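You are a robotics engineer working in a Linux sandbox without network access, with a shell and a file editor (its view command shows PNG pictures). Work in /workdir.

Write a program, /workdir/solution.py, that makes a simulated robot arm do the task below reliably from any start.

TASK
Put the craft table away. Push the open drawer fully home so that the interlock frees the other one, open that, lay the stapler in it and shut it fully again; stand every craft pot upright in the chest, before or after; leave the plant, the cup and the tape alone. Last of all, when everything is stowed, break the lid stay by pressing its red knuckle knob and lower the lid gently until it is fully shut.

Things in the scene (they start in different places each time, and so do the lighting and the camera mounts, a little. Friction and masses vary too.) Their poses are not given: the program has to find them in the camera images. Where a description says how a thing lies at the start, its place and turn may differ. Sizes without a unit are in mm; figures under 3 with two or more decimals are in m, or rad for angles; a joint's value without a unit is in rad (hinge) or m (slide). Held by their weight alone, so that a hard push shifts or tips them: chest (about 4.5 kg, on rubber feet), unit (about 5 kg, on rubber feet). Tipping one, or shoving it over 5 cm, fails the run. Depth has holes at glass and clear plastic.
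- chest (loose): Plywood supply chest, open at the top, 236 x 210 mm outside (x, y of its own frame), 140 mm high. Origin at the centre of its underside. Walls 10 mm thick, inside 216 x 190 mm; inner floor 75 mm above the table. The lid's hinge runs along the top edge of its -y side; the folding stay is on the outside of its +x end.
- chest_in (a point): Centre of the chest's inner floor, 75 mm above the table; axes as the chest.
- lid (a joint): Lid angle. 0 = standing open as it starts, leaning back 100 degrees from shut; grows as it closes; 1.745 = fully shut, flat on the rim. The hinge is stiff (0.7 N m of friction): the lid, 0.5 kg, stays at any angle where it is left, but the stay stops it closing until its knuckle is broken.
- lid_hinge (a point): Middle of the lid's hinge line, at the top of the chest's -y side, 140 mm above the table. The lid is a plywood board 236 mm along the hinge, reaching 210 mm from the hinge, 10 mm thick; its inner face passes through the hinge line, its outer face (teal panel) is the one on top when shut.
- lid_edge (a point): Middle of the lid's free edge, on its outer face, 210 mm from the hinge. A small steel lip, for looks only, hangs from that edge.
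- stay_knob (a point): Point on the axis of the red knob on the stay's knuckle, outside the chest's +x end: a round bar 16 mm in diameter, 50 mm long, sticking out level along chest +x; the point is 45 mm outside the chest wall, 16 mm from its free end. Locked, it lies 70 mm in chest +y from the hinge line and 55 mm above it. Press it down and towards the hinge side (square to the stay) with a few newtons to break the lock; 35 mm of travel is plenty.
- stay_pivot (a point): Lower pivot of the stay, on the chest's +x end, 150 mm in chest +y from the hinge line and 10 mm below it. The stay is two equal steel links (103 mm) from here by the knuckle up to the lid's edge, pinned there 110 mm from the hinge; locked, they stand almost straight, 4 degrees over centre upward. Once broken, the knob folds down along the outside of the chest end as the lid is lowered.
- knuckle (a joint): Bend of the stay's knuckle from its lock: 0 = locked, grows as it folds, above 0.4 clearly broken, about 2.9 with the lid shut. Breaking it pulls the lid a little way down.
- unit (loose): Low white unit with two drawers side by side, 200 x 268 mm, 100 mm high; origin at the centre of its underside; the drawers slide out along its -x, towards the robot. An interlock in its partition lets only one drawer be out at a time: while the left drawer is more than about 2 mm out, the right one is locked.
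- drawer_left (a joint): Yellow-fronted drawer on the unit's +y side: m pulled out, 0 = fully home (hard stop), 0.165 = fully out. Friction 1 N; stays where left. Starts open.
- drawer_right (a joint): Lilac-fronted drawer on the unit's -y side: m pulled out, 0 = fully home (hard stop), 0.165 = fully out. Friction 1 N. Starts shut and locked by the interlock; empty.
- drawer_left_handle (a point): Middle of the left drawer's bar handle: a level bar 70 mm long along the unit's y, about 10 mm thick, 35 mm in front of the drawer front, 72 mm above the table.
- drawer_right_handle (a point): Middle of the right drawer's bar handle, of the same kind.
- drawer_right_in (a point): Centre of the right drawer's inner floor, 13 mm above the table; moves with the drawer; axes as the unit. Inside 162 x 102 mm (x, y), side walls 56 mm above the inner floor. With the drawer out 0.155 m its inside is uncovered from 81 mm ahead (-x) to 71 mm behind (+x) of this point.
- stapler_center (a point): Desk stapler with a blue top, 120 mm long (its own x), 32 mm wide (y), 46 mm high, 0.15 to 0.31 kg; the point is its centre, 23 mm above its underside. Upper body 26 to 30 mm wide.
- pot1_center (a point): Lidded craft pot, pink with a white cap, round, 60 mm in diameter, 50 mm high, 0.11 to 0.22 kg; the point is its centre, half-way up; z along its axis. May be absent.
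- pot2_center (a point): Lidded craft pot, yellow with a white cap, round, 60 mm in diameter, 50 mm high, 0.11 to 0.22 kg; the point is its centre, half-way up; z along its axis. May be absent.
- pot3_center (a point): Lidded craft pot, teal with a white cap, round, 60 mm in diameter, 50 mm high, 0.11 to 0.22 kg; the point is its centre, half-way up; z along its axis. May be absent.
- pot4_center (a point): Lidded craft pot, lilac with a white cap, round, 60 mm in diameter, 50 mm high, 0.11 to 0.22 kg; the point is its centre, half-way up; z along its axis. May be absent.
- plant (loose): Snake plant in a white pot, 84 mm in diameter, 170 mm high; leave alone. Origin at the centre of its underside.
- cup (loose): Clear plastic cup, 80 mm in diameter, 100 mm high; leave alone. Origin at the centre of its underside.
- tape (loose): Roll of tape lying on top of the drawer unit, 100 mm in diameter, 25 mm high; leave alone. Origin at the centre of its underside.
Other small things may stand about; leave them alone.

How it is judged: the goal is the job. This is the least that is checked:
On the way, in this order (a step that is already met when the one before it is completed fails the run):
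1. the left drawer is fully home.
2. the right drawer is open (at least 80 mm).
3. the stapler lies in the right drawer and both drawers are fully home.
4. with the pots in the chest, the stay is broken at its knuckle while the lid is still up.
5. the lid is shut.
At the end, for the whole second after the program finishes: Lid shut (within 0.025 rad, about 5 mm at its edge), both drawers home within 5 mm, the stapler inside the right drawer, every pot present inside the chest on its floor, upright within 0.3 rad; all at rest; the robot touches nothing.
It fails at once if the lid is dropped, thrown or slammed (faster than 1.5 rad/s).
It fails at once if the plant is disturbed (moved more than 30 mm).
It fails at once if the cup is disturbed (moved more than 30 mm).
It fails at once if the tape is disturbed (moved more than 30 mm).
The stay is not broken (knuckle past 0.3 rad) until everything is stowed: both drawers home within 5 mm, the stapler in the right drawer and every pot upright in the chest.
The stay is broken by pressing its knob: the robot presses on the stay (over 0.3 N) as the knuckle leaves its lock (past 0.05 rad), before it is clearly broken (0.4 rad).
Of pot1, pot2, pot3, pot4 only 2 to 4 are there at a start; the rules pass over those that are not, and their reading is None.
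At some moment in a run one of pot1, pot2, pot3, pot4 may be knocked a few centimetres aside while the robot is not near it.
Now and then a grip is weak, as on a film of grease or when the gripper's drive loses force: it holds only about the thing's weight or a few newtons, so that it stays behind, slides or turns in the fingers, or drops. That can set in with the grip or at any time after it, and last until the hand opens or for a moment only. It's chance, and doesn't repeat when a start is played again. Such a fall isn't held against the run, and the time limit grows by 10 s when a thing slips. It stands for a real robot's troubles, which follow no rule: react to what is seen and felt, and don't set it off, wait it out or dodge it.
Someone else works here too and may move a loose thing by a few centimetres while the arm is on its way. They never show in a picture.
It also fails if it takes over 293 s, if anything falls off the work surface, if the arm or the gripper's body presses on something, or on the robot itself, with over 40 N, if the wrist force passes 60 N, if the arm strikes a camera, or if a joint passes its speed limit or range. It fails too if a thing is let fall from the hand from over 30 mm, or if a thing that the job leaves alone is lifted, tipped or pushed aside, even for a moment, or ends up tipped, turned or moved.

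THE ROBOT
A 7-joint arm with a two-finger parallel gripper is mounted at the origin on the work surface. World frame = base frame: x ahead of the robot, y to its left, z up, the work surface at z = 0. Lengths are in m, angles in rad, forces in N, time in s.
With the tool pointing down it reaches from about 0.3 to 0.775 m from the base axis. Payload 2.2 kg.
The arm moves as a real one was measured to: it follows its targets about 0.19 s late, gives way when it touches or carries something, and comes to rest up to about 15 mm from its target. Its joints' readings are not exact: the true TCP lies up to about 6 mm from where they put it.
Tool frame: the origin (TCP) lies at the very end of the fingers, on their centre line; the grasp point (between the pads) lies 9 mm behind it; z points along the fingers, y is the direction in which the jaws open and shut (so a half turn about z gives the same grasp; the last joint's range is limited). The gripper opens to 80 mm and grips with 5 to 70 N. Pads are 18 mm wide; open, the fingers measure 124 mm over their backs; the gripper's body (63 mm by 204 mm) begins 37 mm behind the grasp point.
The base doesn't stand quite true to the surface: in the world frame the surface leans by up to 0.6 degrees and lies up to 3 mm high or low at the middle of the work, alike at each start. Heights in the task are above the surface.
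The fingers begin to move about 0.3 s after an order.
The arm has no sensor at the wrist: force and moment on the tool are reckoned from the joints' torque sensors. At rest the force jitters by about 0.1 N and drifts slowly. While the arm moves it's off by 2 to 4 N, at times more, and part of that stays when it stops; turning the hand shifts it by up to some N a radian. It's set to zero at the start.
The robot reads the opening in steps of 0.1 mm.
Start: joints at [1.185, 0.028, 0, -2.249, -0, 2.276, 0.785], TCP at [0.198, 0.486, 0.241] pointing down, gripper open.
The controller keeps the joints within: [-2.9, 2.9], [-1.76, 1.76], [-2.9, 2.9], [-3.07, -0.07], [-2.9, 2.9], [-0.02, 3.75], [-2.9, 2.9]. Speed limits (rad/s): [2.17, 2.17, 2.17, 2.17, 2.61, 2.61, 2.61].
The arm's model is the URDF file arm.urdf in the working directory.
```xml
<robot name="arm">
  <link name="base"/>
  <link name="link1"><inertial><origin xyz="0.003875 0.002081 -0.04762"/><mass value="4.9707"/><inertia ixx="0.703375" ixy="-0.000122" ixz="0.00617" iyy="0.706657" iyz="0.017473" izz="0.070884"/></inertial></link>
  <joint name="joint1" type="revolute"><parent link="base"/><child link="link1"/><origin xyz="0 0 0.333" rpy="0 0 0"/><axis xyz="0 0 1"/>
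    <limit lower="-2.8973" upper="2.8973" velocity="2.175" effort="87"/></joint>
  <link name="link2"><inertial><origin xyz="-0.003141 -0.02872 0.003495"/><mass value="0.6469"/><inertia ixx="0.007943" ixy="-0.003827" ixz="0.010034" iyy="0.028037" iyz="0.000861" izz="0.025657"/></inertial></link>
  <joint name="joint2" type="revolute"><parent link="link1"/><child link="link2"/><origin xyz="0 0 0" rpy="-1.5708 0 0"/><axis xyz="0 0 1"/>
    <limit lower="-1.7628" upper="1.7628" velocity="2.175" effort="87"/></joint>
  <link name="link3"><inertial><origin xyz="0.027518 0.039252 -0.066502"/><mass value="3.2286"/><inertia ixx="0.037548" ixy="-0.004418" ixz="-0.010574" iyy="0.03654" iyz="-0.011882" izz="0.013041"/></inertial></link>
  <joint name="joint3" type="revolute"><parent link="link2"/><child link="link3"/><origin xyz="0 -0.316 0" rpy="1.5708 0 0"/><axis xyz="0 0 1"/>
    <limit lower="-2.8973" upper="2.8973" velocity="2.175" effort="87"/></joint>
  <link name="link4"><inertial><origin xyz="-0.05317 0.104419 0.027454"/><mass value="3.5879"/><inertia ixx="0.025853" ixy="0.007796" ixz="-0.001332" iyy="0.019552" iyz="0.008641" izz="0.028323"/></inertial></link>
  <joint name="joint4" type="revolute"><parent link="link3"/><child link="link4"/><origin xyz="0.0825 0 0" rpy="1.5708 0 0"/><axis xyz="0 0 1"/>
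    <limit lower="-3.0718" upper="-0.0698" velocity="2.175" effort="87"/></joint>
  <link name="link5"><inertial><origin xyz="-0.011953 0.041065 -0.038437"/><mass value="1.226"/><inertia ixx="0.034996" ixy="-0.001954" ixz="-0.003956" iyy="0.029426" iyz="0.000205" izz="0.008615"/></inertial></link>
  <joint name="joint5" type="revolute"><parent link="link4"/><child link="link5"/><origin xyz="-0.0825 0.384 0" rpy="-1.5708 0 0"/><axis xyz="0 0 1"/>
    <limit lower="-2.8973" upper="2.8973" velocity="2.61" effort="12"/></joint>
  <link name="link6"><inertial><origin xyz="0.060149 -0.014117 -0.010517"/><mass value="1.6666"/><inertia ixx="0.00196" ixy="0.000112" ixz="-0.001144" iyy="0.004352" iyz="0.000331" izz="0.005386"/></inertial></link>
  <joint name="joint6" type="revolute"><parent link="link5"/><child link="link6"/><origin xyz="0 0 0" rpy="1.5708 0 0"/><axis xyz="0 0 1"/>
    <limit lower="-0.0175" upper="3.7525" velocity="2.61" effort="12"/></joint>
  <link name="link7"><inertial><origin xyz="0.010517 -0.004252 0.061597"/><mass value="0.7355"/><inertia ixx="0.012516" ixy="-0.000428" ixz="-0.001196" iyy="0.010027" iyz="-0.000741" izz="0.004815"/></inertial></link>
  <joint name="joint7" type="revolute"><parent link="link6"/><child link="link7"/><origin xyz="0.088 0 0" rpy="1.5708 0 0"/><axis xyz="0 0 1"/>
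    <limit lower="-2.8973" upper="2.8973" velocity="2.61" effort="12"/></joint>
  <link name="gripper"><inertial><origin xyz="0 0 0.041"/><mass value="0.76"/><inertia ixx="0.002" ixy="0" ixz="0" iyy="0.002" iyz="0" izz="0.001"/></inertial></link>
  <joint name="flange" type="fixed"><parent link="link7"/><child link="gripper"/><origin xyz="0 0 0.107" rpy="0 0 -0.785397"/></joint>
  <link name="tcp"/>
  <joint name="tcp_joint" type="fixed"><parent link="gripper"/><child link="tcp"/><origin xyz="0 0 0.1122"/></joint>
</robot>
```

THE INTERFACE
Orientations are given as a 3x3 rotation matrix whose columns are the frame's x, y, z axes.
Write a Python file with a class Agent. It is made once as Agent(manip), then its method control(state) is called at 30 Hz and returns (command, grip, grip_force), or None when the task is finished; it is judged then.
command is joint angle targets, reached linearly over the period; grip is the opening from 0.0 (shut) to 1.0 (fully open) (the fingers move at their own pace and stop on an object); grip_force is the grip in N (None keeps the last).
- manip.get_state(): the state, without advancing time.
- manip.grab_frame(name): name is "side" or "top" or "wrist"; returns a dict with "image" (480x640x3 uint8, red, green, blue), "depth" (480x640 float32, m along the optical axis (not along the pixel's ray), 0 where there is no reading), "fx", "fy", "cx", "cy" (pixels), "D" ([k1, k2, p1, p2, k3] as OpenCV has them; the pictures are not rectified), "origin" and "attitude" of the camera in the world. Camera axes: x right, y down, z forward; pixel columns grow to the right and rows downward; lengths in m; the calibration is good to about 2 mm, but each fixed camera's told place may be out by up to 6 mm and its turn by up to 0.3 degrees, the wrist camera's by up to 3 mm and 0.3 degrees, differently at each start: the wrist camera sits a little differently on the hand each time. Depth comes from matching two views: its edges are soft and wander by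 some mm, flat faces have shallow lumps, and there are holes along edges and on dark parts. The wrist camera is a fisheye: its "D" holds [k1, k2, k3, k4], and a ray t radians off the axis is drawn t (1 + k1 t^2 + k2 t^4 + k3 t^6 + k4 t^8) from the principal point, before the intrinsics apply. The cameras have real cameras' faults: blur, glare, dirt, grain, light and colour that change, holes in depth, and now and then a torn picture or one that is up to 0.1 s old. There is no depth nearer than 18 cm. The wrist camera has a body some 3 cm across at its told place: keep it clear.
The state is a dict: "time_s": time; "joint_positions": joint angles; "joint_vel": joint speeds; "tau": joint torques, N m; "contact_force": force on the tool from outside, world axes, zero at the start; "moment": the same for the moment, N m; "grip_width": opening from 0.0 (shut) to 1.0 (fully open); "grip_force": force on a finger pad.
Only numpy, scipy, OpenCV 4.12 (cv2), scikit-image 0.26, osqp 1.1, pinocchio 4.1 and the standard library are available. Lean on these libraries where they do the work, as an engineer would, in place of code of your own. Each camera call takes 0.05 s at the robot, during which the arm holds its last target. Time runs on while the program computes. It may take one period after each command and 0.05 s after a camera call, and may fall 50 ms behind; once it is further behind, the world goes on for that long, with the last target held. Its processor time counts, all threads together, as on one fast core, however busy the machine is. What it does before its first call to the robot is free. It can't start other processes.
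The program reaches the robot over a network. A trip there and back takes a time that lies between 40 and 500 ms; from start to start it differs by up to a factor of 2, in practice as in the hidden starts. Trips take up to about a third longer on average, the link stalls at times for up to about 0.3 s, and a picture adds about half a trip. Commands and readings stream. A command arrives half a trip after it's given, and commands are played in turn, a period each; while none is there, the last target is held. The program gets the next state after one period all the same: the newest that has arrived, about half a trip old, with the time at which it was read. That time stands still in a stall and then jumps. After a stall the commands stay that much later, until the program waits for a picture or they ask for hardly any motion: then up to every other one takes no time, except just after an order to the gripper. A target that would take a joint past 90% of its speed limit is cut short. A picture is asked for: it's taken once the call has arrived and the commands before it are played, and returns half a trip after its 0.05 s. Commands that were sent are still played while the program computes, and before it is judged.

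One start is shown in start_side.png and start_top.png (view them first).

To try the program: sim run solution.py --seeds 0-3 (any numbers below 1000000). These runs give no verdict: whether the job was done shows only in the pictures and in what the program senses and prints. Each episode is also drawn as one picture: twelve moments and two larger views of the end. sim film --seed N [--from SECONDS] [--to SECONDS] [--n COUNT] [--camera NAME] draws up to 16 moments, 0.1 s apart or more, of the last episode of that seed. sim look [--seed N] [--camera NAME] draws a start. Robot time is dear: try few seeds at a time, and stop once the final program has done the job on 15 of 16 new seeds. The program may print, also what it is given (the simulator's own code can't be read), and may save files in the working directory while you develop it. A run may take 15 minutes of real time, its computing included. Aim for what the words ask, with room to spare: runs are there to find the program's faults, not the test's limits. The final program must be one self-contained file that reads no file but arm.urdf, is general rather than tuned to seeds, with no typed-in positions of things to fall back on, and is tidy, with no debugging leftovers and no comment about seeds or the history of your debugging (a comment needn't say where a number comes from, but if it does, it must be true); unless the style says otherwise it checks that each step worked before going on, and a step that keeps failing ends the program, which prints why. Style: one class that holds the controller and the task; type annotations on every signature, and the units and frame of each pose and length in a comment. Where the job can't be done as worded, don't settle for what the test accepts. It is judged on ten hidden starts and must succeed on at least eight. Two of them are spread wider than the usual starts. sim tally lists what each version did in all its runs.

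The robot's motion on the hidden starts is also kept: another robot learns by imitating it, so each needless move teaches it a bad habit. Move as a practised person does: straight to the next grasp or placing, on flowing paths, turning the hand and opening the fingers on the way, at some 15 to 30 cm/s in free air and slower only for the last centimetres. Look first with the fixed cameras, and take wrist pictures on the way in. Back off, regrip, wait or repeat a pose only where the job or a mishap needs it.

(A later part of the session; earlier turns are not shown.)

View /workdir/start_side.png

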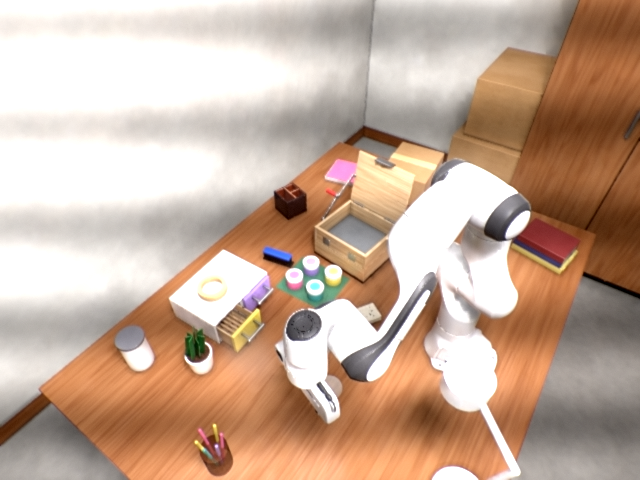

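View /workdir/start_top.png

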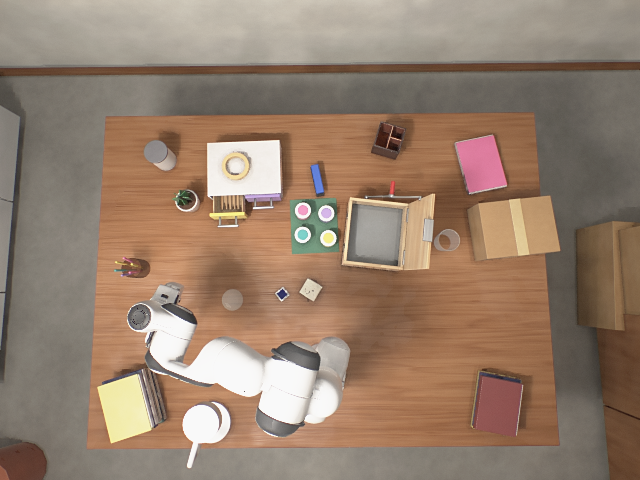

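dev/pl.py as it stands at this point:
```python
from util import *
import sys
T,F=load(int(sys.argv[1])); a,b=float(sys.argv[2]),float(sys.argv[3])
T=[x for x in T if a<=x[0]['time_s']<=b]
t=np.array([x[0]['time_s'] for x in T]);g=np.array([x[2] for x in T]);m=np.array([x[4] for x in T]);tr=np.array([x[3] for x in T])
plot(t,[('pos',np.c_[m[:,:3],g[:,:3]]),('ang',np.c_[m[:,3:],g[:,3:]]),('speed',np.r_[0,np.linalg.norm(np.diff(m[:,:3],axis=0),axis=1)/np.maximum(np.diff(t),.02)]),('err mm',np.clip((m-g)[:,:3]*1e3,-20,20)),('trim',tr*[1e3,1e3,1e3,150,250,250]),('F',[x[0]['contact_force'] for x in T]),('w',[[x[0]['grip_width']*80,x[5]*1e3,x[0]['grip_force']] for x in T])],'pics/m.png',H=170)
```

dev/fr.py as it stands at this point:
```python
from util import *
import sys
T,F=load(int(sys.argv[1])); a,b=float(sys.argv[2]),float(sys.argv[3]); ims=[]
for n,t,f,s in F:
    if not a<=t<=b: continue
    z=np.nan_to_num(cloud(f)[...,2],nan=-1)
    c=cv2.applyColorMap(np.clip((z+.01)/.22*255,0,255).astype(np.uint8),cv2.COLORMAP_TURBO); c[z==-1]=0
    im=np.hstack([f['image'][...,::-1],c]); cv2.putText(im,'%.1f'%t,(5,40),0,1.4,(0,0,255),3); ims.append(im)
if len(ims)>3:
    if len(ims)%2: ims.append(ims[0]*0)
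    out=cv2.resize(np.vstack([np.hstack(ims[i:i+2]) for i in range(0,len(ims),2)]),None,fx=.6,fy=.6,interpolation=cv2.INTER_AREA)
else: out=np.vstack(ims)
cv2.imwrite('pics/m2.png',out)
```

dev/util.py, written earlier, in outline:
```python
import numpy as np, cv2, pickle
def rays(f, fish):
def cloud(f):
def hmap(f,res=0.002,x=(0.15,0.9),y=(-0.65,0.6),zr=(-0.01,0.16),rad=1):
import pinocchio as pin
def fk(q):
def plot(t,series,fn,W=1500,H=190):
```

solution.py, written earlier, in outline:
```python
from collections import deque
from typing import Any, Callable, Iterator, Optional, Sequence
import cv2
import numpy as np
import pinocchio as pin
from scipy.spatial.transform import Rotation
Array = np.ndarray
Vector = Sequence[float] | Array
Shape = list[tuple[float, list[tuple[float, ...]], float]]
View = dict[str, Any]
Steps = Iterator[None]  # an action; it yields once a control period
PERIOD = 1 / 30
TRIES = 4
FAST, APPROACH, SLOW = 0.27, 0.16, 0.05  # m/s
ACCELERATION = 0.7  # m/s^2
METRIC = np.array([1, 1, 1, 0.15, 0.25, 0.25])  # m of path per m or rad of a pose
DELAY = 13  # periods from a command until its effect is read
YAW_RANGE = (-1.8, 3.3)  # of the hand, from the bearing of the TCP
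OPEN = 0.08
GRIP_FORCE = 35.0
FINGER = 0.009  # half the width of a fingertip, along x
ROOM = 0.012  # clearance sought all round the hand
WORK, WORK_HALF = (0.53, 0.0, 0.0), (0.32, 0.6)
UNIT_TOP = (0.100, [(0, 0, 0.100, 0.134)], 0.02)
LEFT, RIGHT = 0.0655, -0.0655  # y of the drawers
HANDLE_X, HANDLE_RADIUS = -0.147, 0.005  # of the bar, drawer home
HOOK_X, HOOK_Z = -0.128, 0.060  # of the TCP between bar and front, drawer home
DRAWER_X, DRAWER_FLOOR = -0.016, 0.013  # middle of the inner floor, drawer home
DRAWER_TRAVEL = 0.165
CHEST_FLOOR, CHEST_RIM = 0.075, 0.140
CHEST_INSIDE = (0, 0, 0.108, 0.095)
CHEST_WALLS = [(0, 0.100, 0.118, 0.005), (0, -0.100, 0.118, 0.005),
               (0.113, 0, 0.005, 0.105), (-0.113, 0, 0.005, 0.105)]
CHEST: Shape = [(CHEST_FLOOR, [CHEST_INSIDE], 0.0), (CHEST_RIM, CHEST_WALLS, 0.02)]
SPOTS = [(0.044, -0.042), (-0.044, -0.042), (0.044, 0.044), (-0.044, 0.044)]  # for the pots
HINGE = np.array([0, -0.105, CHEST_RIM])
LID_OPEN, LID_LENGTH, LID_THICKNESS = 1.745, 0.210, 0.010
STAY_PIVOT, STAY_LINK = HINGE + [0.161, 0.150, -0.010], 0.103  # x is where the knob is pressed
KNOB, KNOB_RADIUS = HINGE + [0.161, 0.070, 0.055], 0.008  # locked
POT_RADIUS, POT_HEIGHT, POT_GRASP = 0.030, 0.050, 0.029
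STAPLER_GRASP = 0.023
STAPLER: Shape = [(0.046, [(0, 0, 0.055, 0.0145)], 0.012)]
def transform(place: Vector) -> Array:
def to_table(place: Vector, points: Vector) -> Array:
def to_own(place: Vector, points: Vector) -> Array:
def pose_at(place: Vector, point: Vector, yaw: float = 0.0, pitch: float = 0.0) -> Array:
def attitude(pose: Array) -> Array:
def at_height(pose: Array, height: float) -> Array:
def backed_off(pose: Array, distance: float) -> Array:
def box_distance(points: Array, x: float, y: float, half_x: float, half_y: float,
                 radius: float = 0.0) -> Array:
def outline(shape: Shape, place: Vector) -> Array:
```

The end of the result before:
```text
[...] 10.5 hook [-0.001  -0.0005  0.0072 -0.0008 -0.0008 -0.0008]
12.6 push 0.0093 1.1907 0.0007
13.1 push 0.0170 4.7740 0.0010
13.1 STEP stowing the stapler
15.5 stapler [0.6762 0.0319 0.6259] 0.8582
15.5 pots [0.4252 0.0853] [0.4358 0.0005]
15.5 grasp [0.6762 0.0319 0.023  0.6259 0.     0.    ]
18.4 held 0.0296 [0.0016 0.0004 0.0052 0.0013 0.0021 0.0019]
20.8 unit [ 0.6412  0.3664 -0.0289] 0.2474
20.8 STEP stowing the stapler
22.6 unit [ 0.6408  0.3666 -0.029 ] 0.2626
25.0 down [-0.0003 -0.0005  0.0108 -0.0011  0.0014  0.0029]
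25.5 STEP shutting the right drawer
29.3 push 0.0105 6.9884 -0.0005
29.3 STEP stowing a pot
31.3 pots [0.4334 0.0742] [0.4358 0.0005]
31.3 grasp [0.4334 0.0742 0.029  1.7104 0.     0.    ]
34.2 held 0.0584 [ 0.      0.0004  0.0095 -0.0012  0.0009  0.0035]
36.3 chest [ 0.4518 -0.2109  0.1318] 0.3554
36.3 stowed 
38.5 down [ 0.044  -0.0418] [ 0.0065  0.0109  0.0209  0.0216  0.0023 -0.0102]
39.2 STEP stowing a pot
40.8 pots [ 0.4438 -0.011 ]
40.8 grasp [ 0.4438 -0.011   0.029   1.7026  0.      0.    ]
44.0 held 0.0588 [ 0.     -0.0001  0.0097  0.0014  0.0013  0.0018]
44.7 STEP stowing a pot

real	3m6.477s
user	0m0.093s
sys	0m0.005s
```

```bash
cd /workdir; wc -l solution.py; python3 dev/pl.py 0 0 25; cp pics/m.png pics/m3.png; python3 dev/pl.py 0 25 45; python3 dev/fr.py 0 1 50
```

View /workdir/pics/m3.png

View /workdir/pics/m.png

View /workdir/pics/m2.png

View /workdir/pics/film_14_1.png

```text
830 solution.py
```

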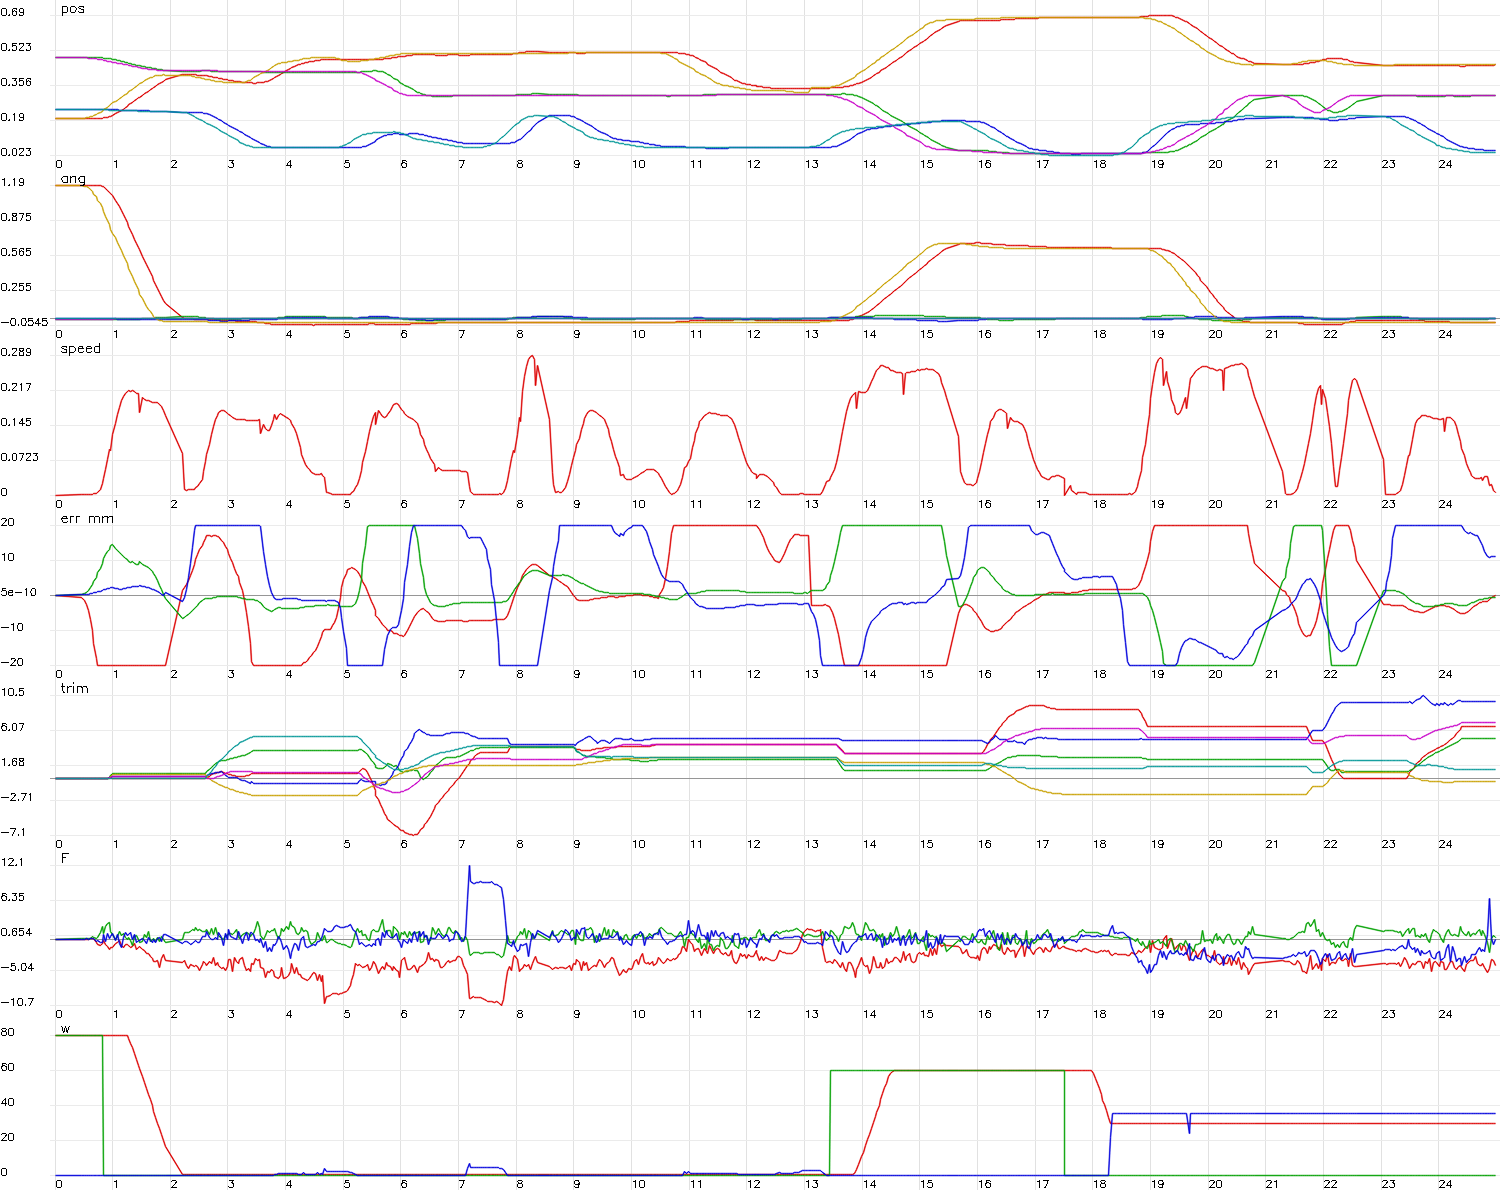

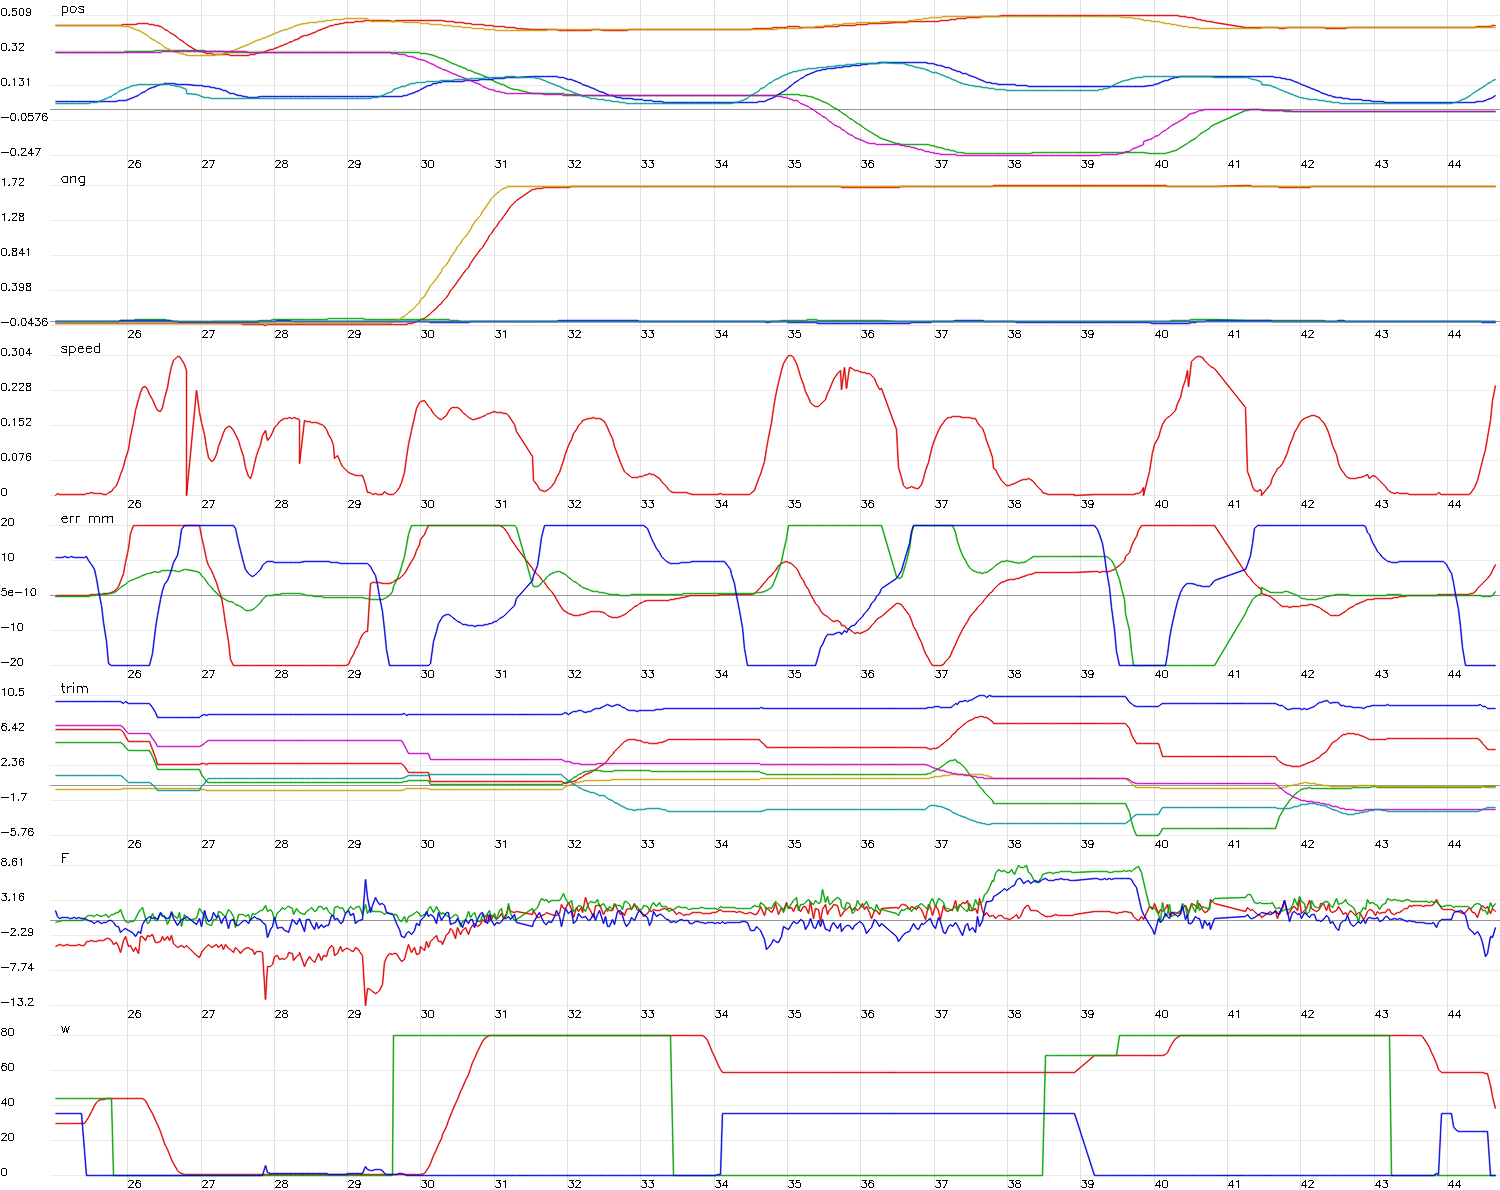

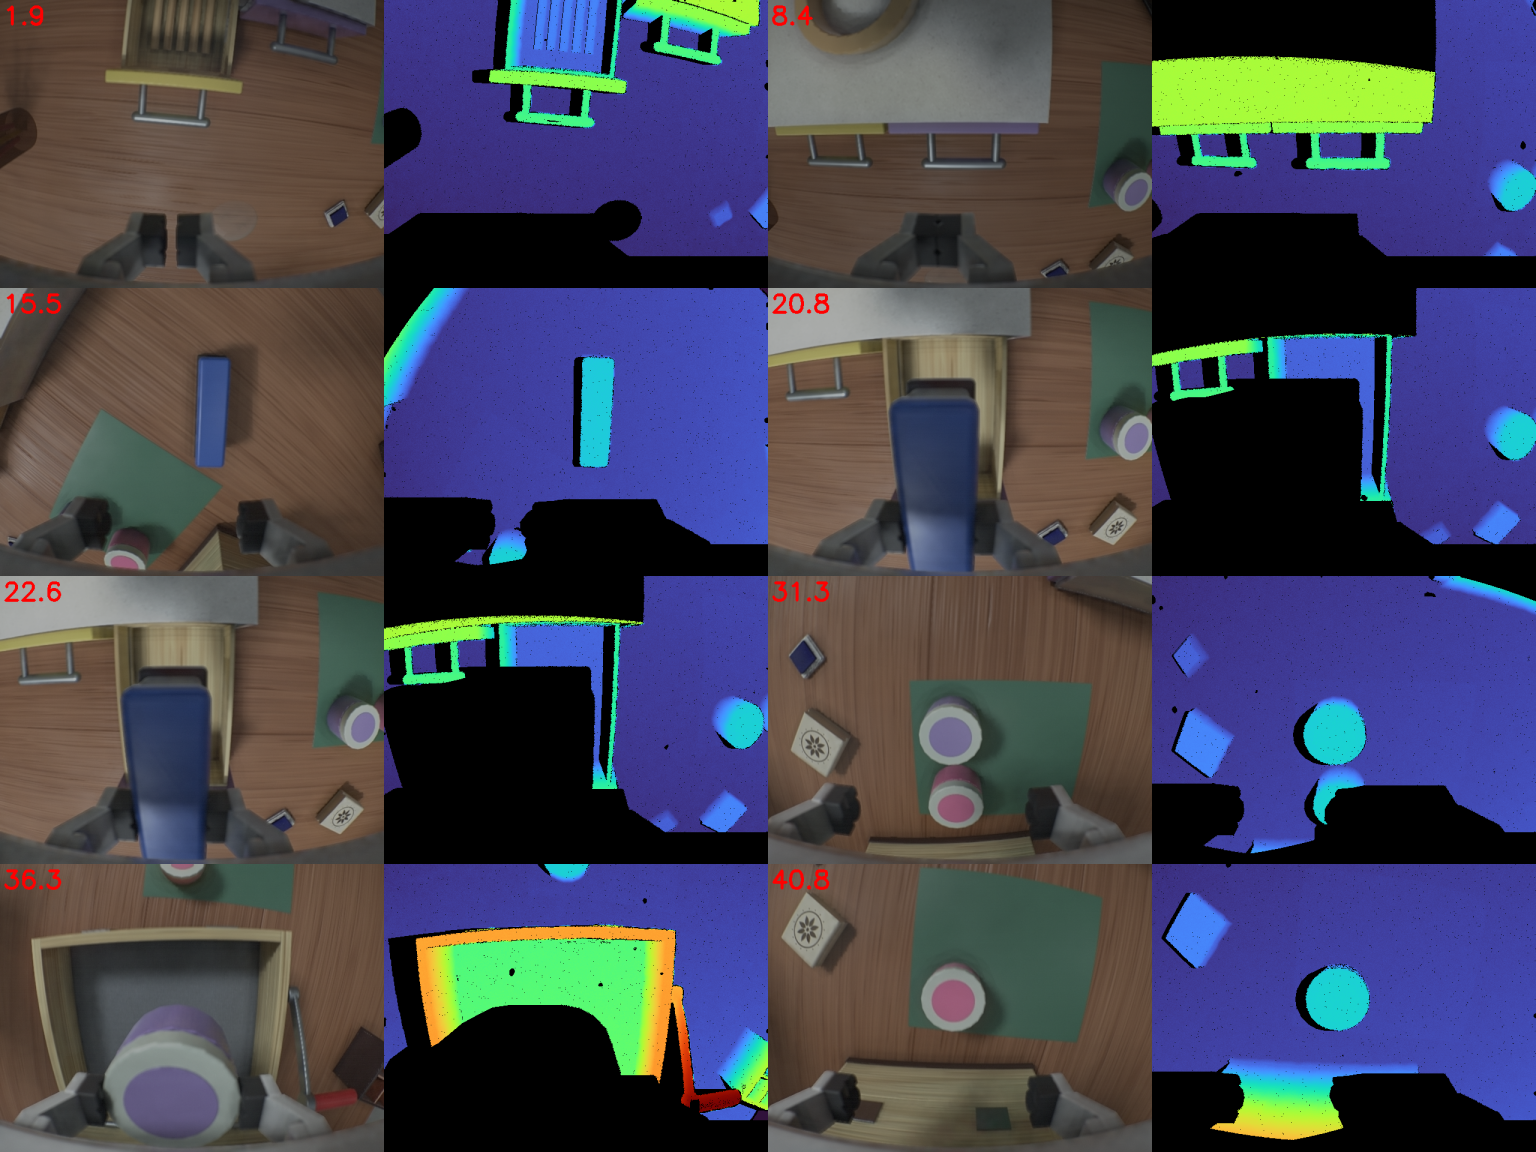

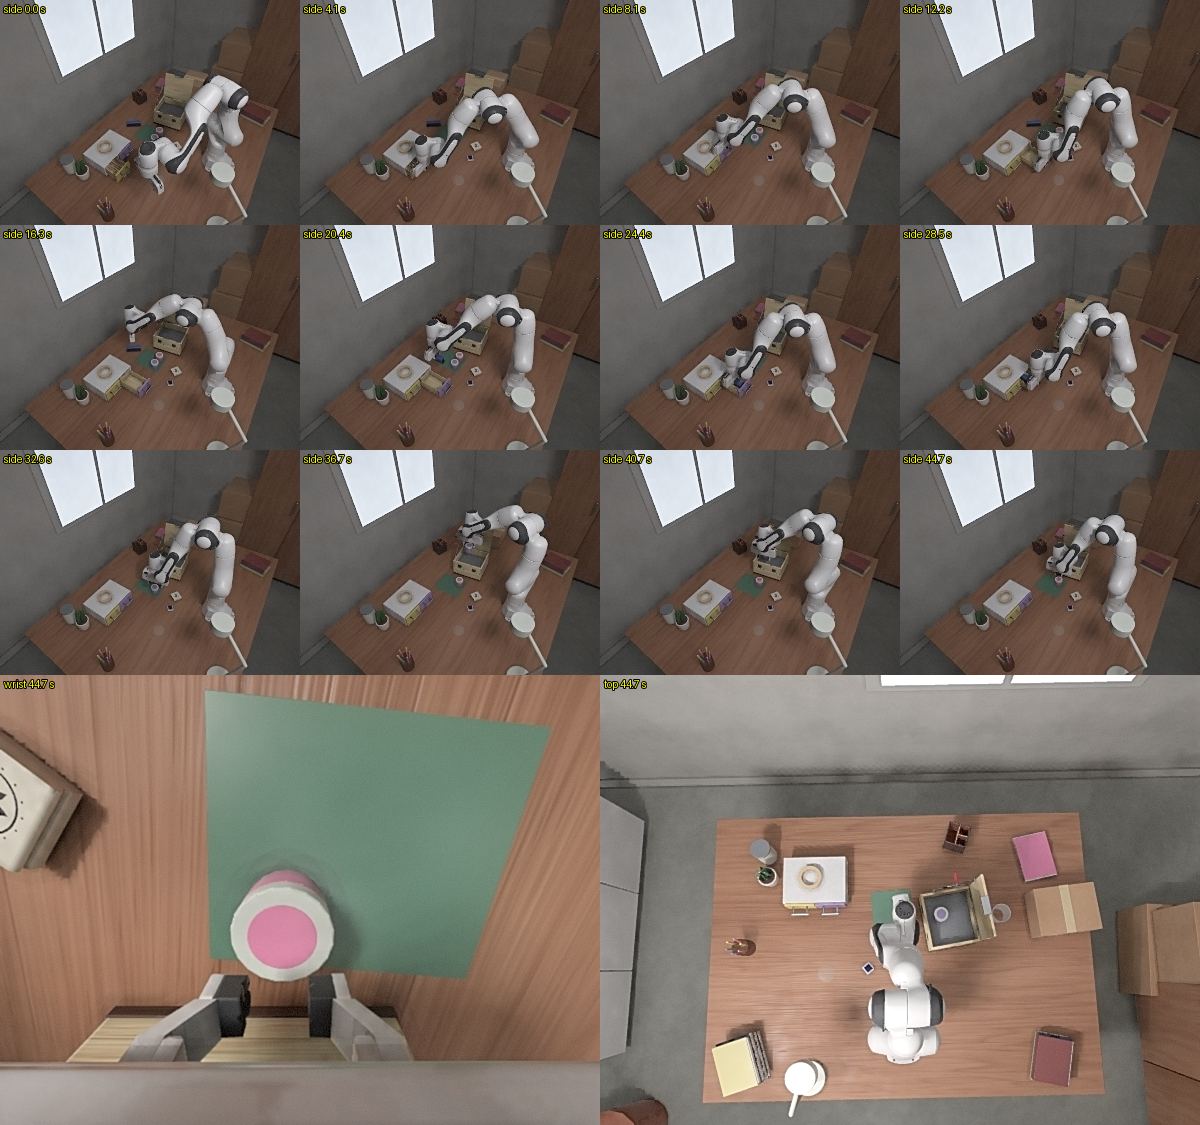

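```bash
cd /workdir; cat > dev/v6.py <<'E'
from util import *
import sys
from scipy.optimize import least_squares
np.set_printoptions(precision=3,suppress=True,linewidth=180)
Kx=np.diag([750,750,750,15,15,15.]);Kq=np.diag([40,30,50,25,35,25,10.])
def Jf(q,off=0.1122):
    J=pin.computeFrameJacobian(model,data,q,fid,pin.LOCAL_WORLD_ALIGNED).copy()
    r=-fk(q).rotation[:,2]*off; J[:3]+=np.cross(J[3:].T,r).T; return J
T,F=load(0)
t=np.array([x[0]['time_s'] for x in T]);q=np.array([x[0]['joint_positions'] for x in T]);qc=np.array([x[1] for x in T]);v=np.array([x[0]['joint_vel'] for x in T])
for tt in (17.85,33.75,43.55):
    i=np.searchsorted(t,tt); J=Jf(q[i]); print(tt,(J.T@Kx@J+Kq)@(qc[i]-q[i]),(q[i]-q[i-30])*100)
# static contact stiffness
for a,b in ((4.95,4.4),(7.6,7.0),(13.1,12.2),(29.4,29),(38.8,37.2)):
    i=np.searchsorted(t,a); j=np.searchsorted(t,b); J=Jf(q[i-2]);Jt=Jf(q[i],0)
    tau=(J.T@Kx@J+Kq)@(qc[i-4]-q[i])
    print(a,np.linalg.lstsq(Jt.T,tau,rcond=None)[0][:3],T[j][0]['contact_force']-T[i][0]['contact_force'])
# time series of K e with per-tick delay
d=5
tau=np.array([(lambda J:(J.T@Kx@J+Kq))(Jf(q[i]))@(qc[max(i-d,0)]-q[i]) for i in range(len(t))])
ims=[]
for j in range(7):
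    im=np.full((400,370,3),255,np.uint8)
    for k in range(-4,5): cv2.line(im,(0,200+k*40),(370,200+k*40),(220,220,220) if k else (0,0,0))
    cv2.line(im,(185,0),(185,400),(0,0,0))
    for i in range(len(t)):
        if np.abs(v[i]).max()<.25: cv2.circle(im,(int(185+v[i,j]*700),int(200-np.clip(tau[i,j],-9,9)*(40 if j<4 else 80))),1,(255,0,0),-1)
    ims.append(im)
cv2.imwrite('pics/m.png',np.vstack([np.hstack(ims[:4]),np.hstack(ims[4:]+[ims[0]*0])]))
E
python3 dev/v6.py; sim film --seed 1 --from 36.5 --to 44.7 --n 12 --camera top
```

View /workdir/pics/m.png

```text
17.85 [-0.734 -0.567  1.046  2.068  0.547  1.006  0.307] [-0.837  7.01   0.929  2.954  0.012  4.771  1.57 ]
33.75 [-0.88  -0.285  0.793  1.611  0.567  0.972 -0.324] [-1.546  8.027  1.453  2.513  0.4    6.388 -0.594]
43.55 [ 1.153 -0.39  -0.596  1.662 -0.797  0.958  0.28 ] [ 1.728  7.25  -1.711  2.366 -0.751  5.43   0.896]
4.95 [13.403  6.841 -0.578] [ 2.457  0.52  -3.159]
7.6 [ 10.886   4.168 -10.044] [ 7.478  2.089 -8.382]
13.1 [-16.812  -0.994   8.526] [-5.101  0.953  0.91 ]
29.4 [15.899  2.669 -1.884] [ 6.83   0.312 -1.325]
38.8 [  2.485 -12.638 -10.968] [ 0.961 -6.055 -7.048]
picture: /workdir/pics/part_0_1.png
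```

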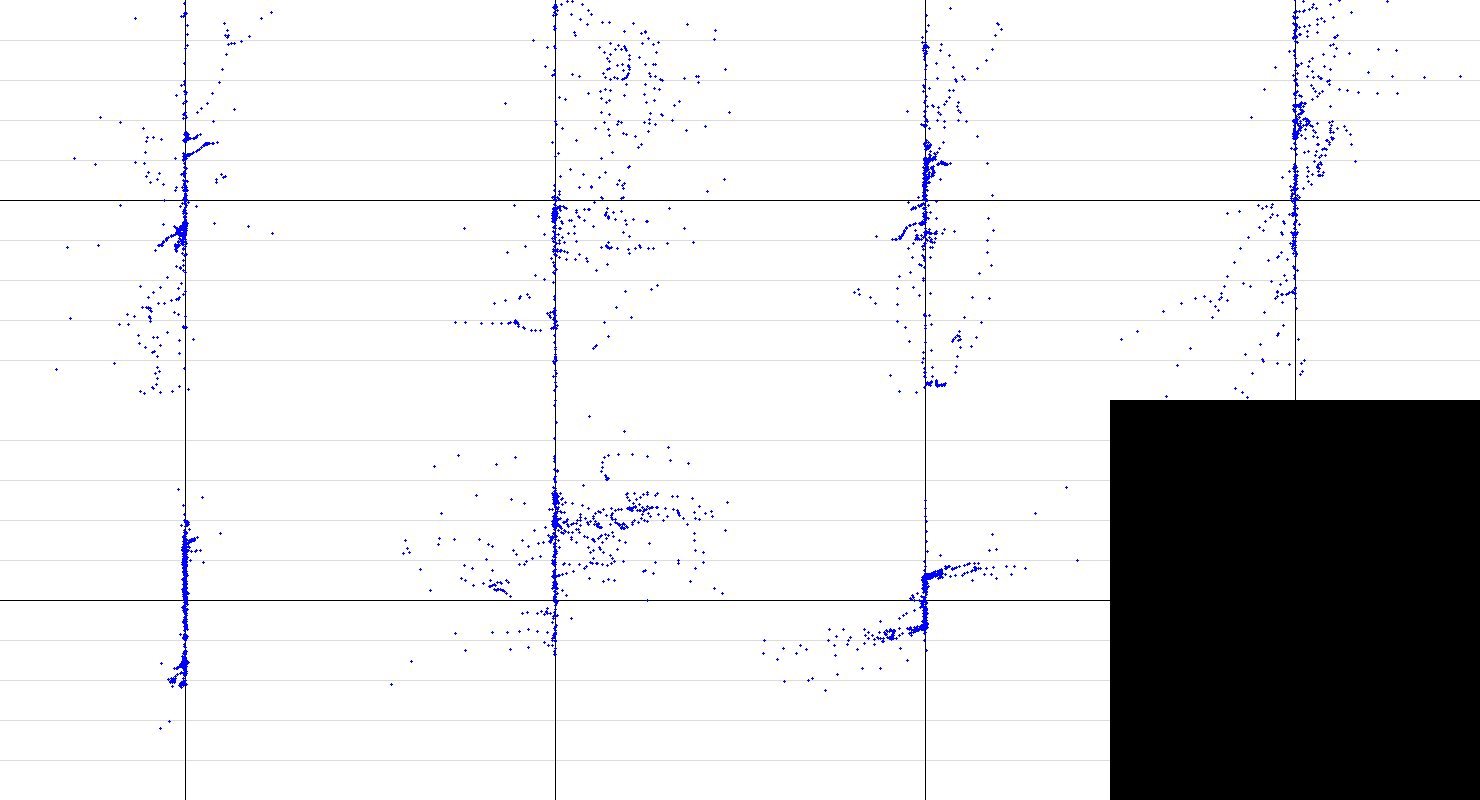

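```bash
cd /workdir; cat > dev/v7.py <<'E'
from util import *
np.set_printoptions(precision=2,suppress=True,linewidth=180)
Kq=np.diag([40,30,50,25,35,25,10.])
def Jf(q,off):
    J=pin.computeFrameJacobian(model,data,q,fid,pin.LOCAL_WORLD_ALIGNED).copy()
    r=-fk(q).rotation[:,2]*off; J[:3]+=np.cross(J[3:].T,r).T; return J
log,fr=pickle.load(open('data/explore.pkl','rb'))
S=[]
def add(q,qc,i):
    s=np.zeros(7)
    for j in range(7):
        for k in range(3,45):
            if abs(q[i,j]-q[i-k,j])>.003: s[j]=np.sign(q[i,j]-q[i-k,j]); break
    S.append((q[i-2:i+1].mean(0),qc[i],s))
q=np.array([l[0]['joint_positions'] for l in log]);qc=np.array([l[1] for l in log])
for i in [89,149,233,317,377,450,510,570,731,806]: add(q,qc,i)
T,F=load(0)
t=np.array([x[0]['time_s'] for x in T]);q=np.array([x[0]['joint_positions'] for x in T]);qc=np.array([x[1] for x in T])
for tt in (17.85,33.75,43.55): add(q,qc,np.searchsorted(t,tt))
for off in (0.1122,0.):
  for kx in (250,400,550,750):
    Kx=np.diag([kx]*3+[15.]*3)
    tau=np.array([(Jf(a,off).T@Kx@Jf(a,off)+Kq)@(b-a) for a,b,s in S]); sg=np.array([s for a,b,s in S])
    r=[]
    for j in range(7):
        m=sg[:,j]!=0; A=np.c_[sg[m,j],np.ones(m.sum())]; w=np.linalg.lstsq(A,tau[m,j],rcond=None)[0]; r.append([*w,(A@w-tau[m,j]).std()])
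    r=np.array(r); print(off,kx,'f',r[:,0],'b',r[:,1],'res',r[:,2])
    if kx==400 and off>0: print(np.c_[tau,sg])
E
python3 dev/v7.py
```

View /workdir/pics/part_0_1.png

```text
0.1122 250 f [0.72 0.78 0.6  0.55 0.69 0.74 0.3 ] b [ 0.05 -0.92 -0.06  0.56 -0.14  0.03 -0.02] res [0.14 0.18 0.53 0.16 0.05 0.07 0.02]
0.1122 400 f [0.76 0.9  0.63 0.68 0.69 0.7  0.3 ] b [ 0.1  -1.2  -0.05  0.76 -0.14  0.11 -0.02] res [0.12 0.2  0.47 0.22 0.05 0.04 0.02]
[[-0.59 -0.39  0.99  1.67  0.46  0.71  0.28 -1.    1.    1.    1.    0.    1.    1.  ]
 [-0.47 -0.35  0.88  1.65  0.19  0.23 -0.28 -1.    1.    1.    1.    0.    0.   -1.  ]
 [-0.66 -0.29  0.88  1.64  0.44 -0.57 -0.3  -1.    1.    1.    1.    0.   -1.   -1.  ]
 [ 0.97 -2.1  -0.67  0.01  0.3   0.83 -0.34  1.   -1.   -1.   -1.    0.    1.   -1.  ]
 [-0.59 -0.82 -0.58  0.25  0.66  0.83 -0.34  0.    1.   -1.   -1.    0.    1.   -1.  ]
 [-0.73 -0.08 -0.47  0.09  0.63  0.83 -0.33  0.    1.    0.    0.    0.    1.    0.  ]
 [-0.72 -0.02 -0.48  1.26  0.62  0.61 -0.34  0.    1.    0.    1.    0.    0.    0.  ]
 [-0.39 -0.89 -0.19 -0.15  0.6   0.82 -0.32  0.    0.    0.   -1.    0.    0.    0.  ]
 [ 0.76 -0.37 -0.32  1.64  0.56 -0.62  0.29  1.    1.    1.    1.    0.   -1.    1.  ]
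 [ 0.75 -1.49 -0.3   0.24 -0.89 -0.61  0.25  1.    0.    1.   -1.   -1.    0.    1.  ]
 [-0.81 -0.31  1.    1.49  0.55  0.83  0.31 -1.    1.    1.    1.    0.    1.    1.  ]
 [-0.79 -0.15  0.91  1.08  0.56  0.85 -0.32 -1.    1.    1.    1.    1.    1.   -1.  ]
 [ 0.98 -0.2  -0.8   1.09 -0.77  0.82  0.28  1.    1.   -1.    1.   -1.    1.    1.  ]]
0.1122 550 f [0.81 1.03 0.67 0.8  0.7  0.67 0.3 ] b [ 0.15 -1.47 -0.05  0.97 -0.14  0.19 -0.02] res [0.12 0.26 0.43 0.28 0.04 0.03 0.02]
0.1122 750 f [0.87 1.2  0.72 0.98 0.7  0.62 0.3 ] b [ 0.21 -1.84 -0.05  1.24 -0.14  0.3  -0.02] res [0.16 0.37 0.4  0.37 0.04 0.07 0.02]
0.0 250 f [0.58 0.66 0.64 0.6  0.7  0.79 0.3 ] b [ 0.11 -0.98  0.    0.76 -0.16  0.14 -0.02] res [0.2  0.18 0.67 0.15 0.09 0.06 0.02]
0.0 400 f [0.54 0.72 0.7  0.76 0.71 0.79 0.3 ] b [ 0.19 -1.3   0.04  1.08 -0.17  0.28 -0.02] res [0.26 0.19 0.71 0.2  0.11 0.12 0.02]
0.0 550 f [0.51 0.77 0.76 0.92 0.72 0.79 0.3 ] b [ 0.27 -1.61  0.07  1.4  -0.18  0.43 -0.02] res [0.34 0.24 0.76 0.25 0.12 0.2  0.02]
0.0 750 f [0.46 0.85 0.84 1.13 0.73 0.79 0.3 ] b [ 0.37 -2.02  0.12  1.82 -0.2   0.62 -0.02] res [0.45 0.34 0.84 0.32 0.15 0.3  0.02]
```

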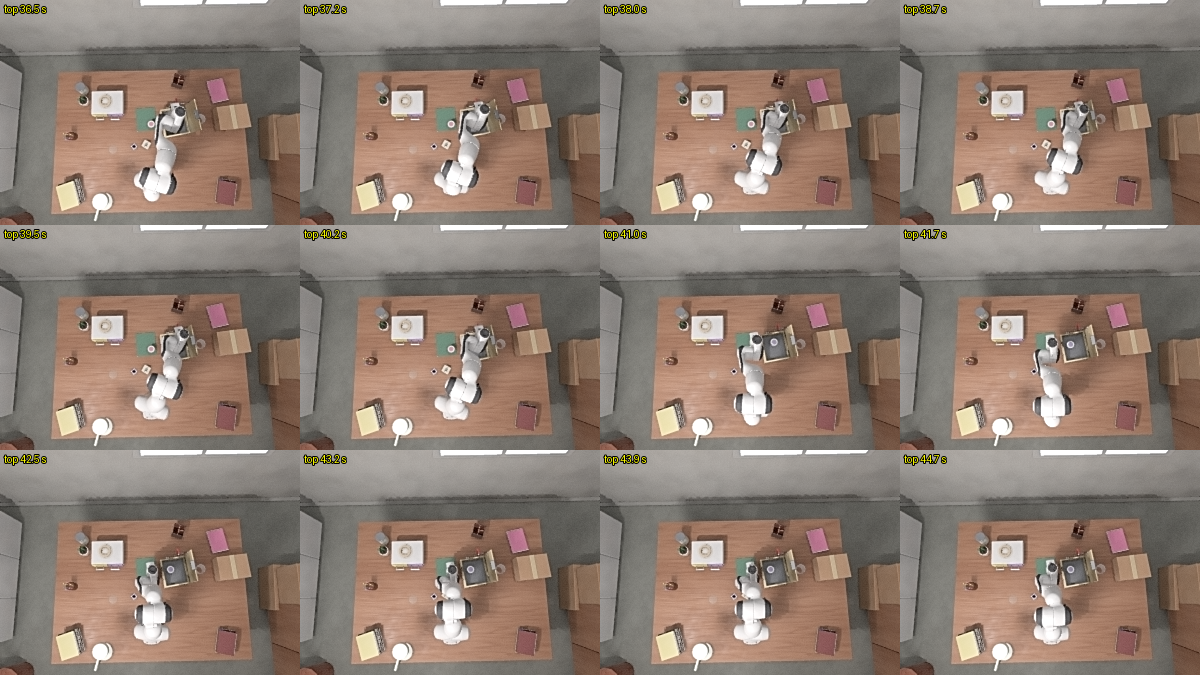

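```bash
cd /workdir; cat > dev/layout.py <<'E'
import sys; sys.path.insert(0,'/workdir')
from solution import *
np.set_printoptions(precision=3,suppress=True,linewidth=200)
lid = [(p[2], [(0, p[1], 0.118, 0.001)], 0.0) for p in (lid_point(LID_OPEN, r, 0.0) for r in np.linspace(0, LID_LENGTH, 8))]
stay = [(p[2] + KNOB_RADIUS, [(0.126, p[1], 0.006, 0.006)], 0.0) for p in np.r_[np.linspace(STAY_PIVOT,KNOB,8),np.linspace(KNOB, lid_point(LID_OPEN, 0.11, 0.0), 6)]]
knob=[(KNOB[2]+.008,[(.154,KNOB[1],.025,.008)],0)]
O=outline(CHEST[1:]+lid+stay+knob,(0,0,0)); O[:,2]-=.004*(O[:,2]<.1401)
C=[]
for x in np.arange(-.068,.069,.004):
  for y in np.arange(-.056,.057,.004):
    for a in np.arange(-.3,2.5,.15708)+.3-.31416:
      r=min(clearance(np.array([x,y,.104,a,0,0]),.06,O),.078-abs(x),.065-abs(y))
      if r>=.006: C.append((x,y,a,r))
C=np.array(C); np.save('data/cand.npy',C); print(len(C))
def room(c,p):
    d=p[:2]-c[:,:2]; cs,sn=np.cos(c[:,2]),np.sin(c[:,2]); L=np.c_[d[:,0]*cs+d[:,1]*sn,-d[:,0]*sn+d[:,1]*cs]
    return np.minimum(np.hypot(*d.T)-.06,box_distance(L,0,0,.01,.045)-.03)
rng=np.random.default_rng(0); res=[]
for trial in range(150):
    S=C[rng.integers(len(C),size=4)].copy()
    def terms(S): return np.array([S[i,3] for i in range(4)]+[room(S[i:i+1],S[j])[0] for i in range(4) for j in range(i)])
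    for it in range(8):
        for i in range(4):
            r=[C[:,3]]
            for j in range(4):
                if j<i: r.append(room(C,S[j]))
                if j>i:
                    d=C[:,:2]-S[j,:2]; cs,sn=np.cos(S[j,2]),np.sin(S[j,2]); L=np.c_[d[:,0]*cs+d[:,1]*sn,-d[:,0]*sn+d[:,1]*cs]
                    r.append(np.minimum(np.hypot(*d.T)-.06,box_distance(L,0,0,.01,.045)-.03))
            S[i]=C[np.argmin(np.exp(-np.array(r)/.003).sum(0)+.004*abs(C[:,2]-1.57))]
    res.append((np.exp(-terms(S)/.003).sum(),terms(S).min(),S))
res.sort(key=lambda r:r[0])
for r in res[:6]: print(r[0],r[1]);print(r[2])
for y in np.arange(.056,-.057,-.008): print(''.join('%3d'%(1e3*max([0]+list(C[(abs(C[:,0]-x)<1e-4)&(abs(C[:,1]-y)<1e-4),3]))) for x in np.arange(-.068,.069,.008)))
E
time python3 dev/layout.py
```

```text
5463
0.12230220210681568 0.008484217701242674
[[-0.008  0.052  1.571  0.013]
 [ 0.004 -0.048  1.571  0.014]
 [ 0.064  0.032  0.157  0.008]
 [-0.064  0.008  0.     0.014]]
0.12230220210681568 0.008484217701242674
[[ 0.004 -0.048  1.571  0.014]
 [-0.008  0.052  1.571  0.013]
 [ 0.064  0.032  0.157  0.008]
 [-0.064  0.008  0.     0.014]]
0.12230220210681568 0.008484217701242674
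[[ 0.004 -0.048  1.571  0.014]
 [-0.008  0.052  1.571  0.013]
 [ 0.064  0.032  0.157  0.008]
 [-0.064  0.008  0.     0.014]]
0.1230030342554506 0.008484217701242674
[[-0.008  0.052  1.571  0.013]
 [ 0.064  0.032  0.157  0.008]
 [-0.064  0.008  0.     0.014]
 [ 0.004 -0.048  1.571  0.014]]
0.12300660753700253 0.008484217701242674
[[-0.064  0.008  0.     0.014]
 [ 0.004 -0.048  1.571  0.014]
 [-0.008  0.052  1.414  0.013]
 [ 0.064  0.032  0.157  0.008]]
0.13470807024824633 0.009554627929389013
[[ 0.004 -0.048  1.571  0.014]
 [-0.016  0.052  1.571  0.013]
 [-0.068  0.004  0.     0.01 ]
 [ 0.056  0.032  0.157  0.01 ]]
  0  0  6  9  9  9  9  9  9  9  9  9  9  9  7  6  0  0
  0  0  6 11 13 13 13 13 13 13 12 12 13 12 10  6  0  0
  0  7 10 13 13 13 13 13 13 13 13 13 13 13 13 10  0  0
  9 10 13 13 13 13 13 13 13 13 13 13 13 13 13 10  8  0
  9 13 13 13 13 13 13 13 13 13 13 13 13 13 12  6  0  0
  9 13 13 13 13 13 13 13 13 13 13 13 13 11  8  6  0  0
  9 13 13 13 13 13 13 13 13 13 13 13 12  9  0  0  0  0
  7  7 10 13 13 13 13 13 13 13 13 10  6  6  0  0  0  0
  0  0  7 13 13 13 13 13 13 13  6  0  0  0  0  0  0  0
  0  0  6 12 13 13 13 13 13 13  6  0  0  0  0  0  0  0
  0  0  0 11 13 13 13 13 13 13  0  0  0  0  0  0  0  0
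  0  0  0 10 13 13 13 13 13 13  0  0  0  0  0  0  0  0
  0  0  0 10 13 13 13 13 13 13  0  0  0  0  0  0  0  0
  0  0  0 10 13 13 13 13 13 13  0  0  0  0  0  0  0  0
  0  0  0  8  8  8  8  8  8  8  0  0  0  0  0  0  0  0

real	0m13.932s
user	0m14.316s
sys	0m0.176s
```

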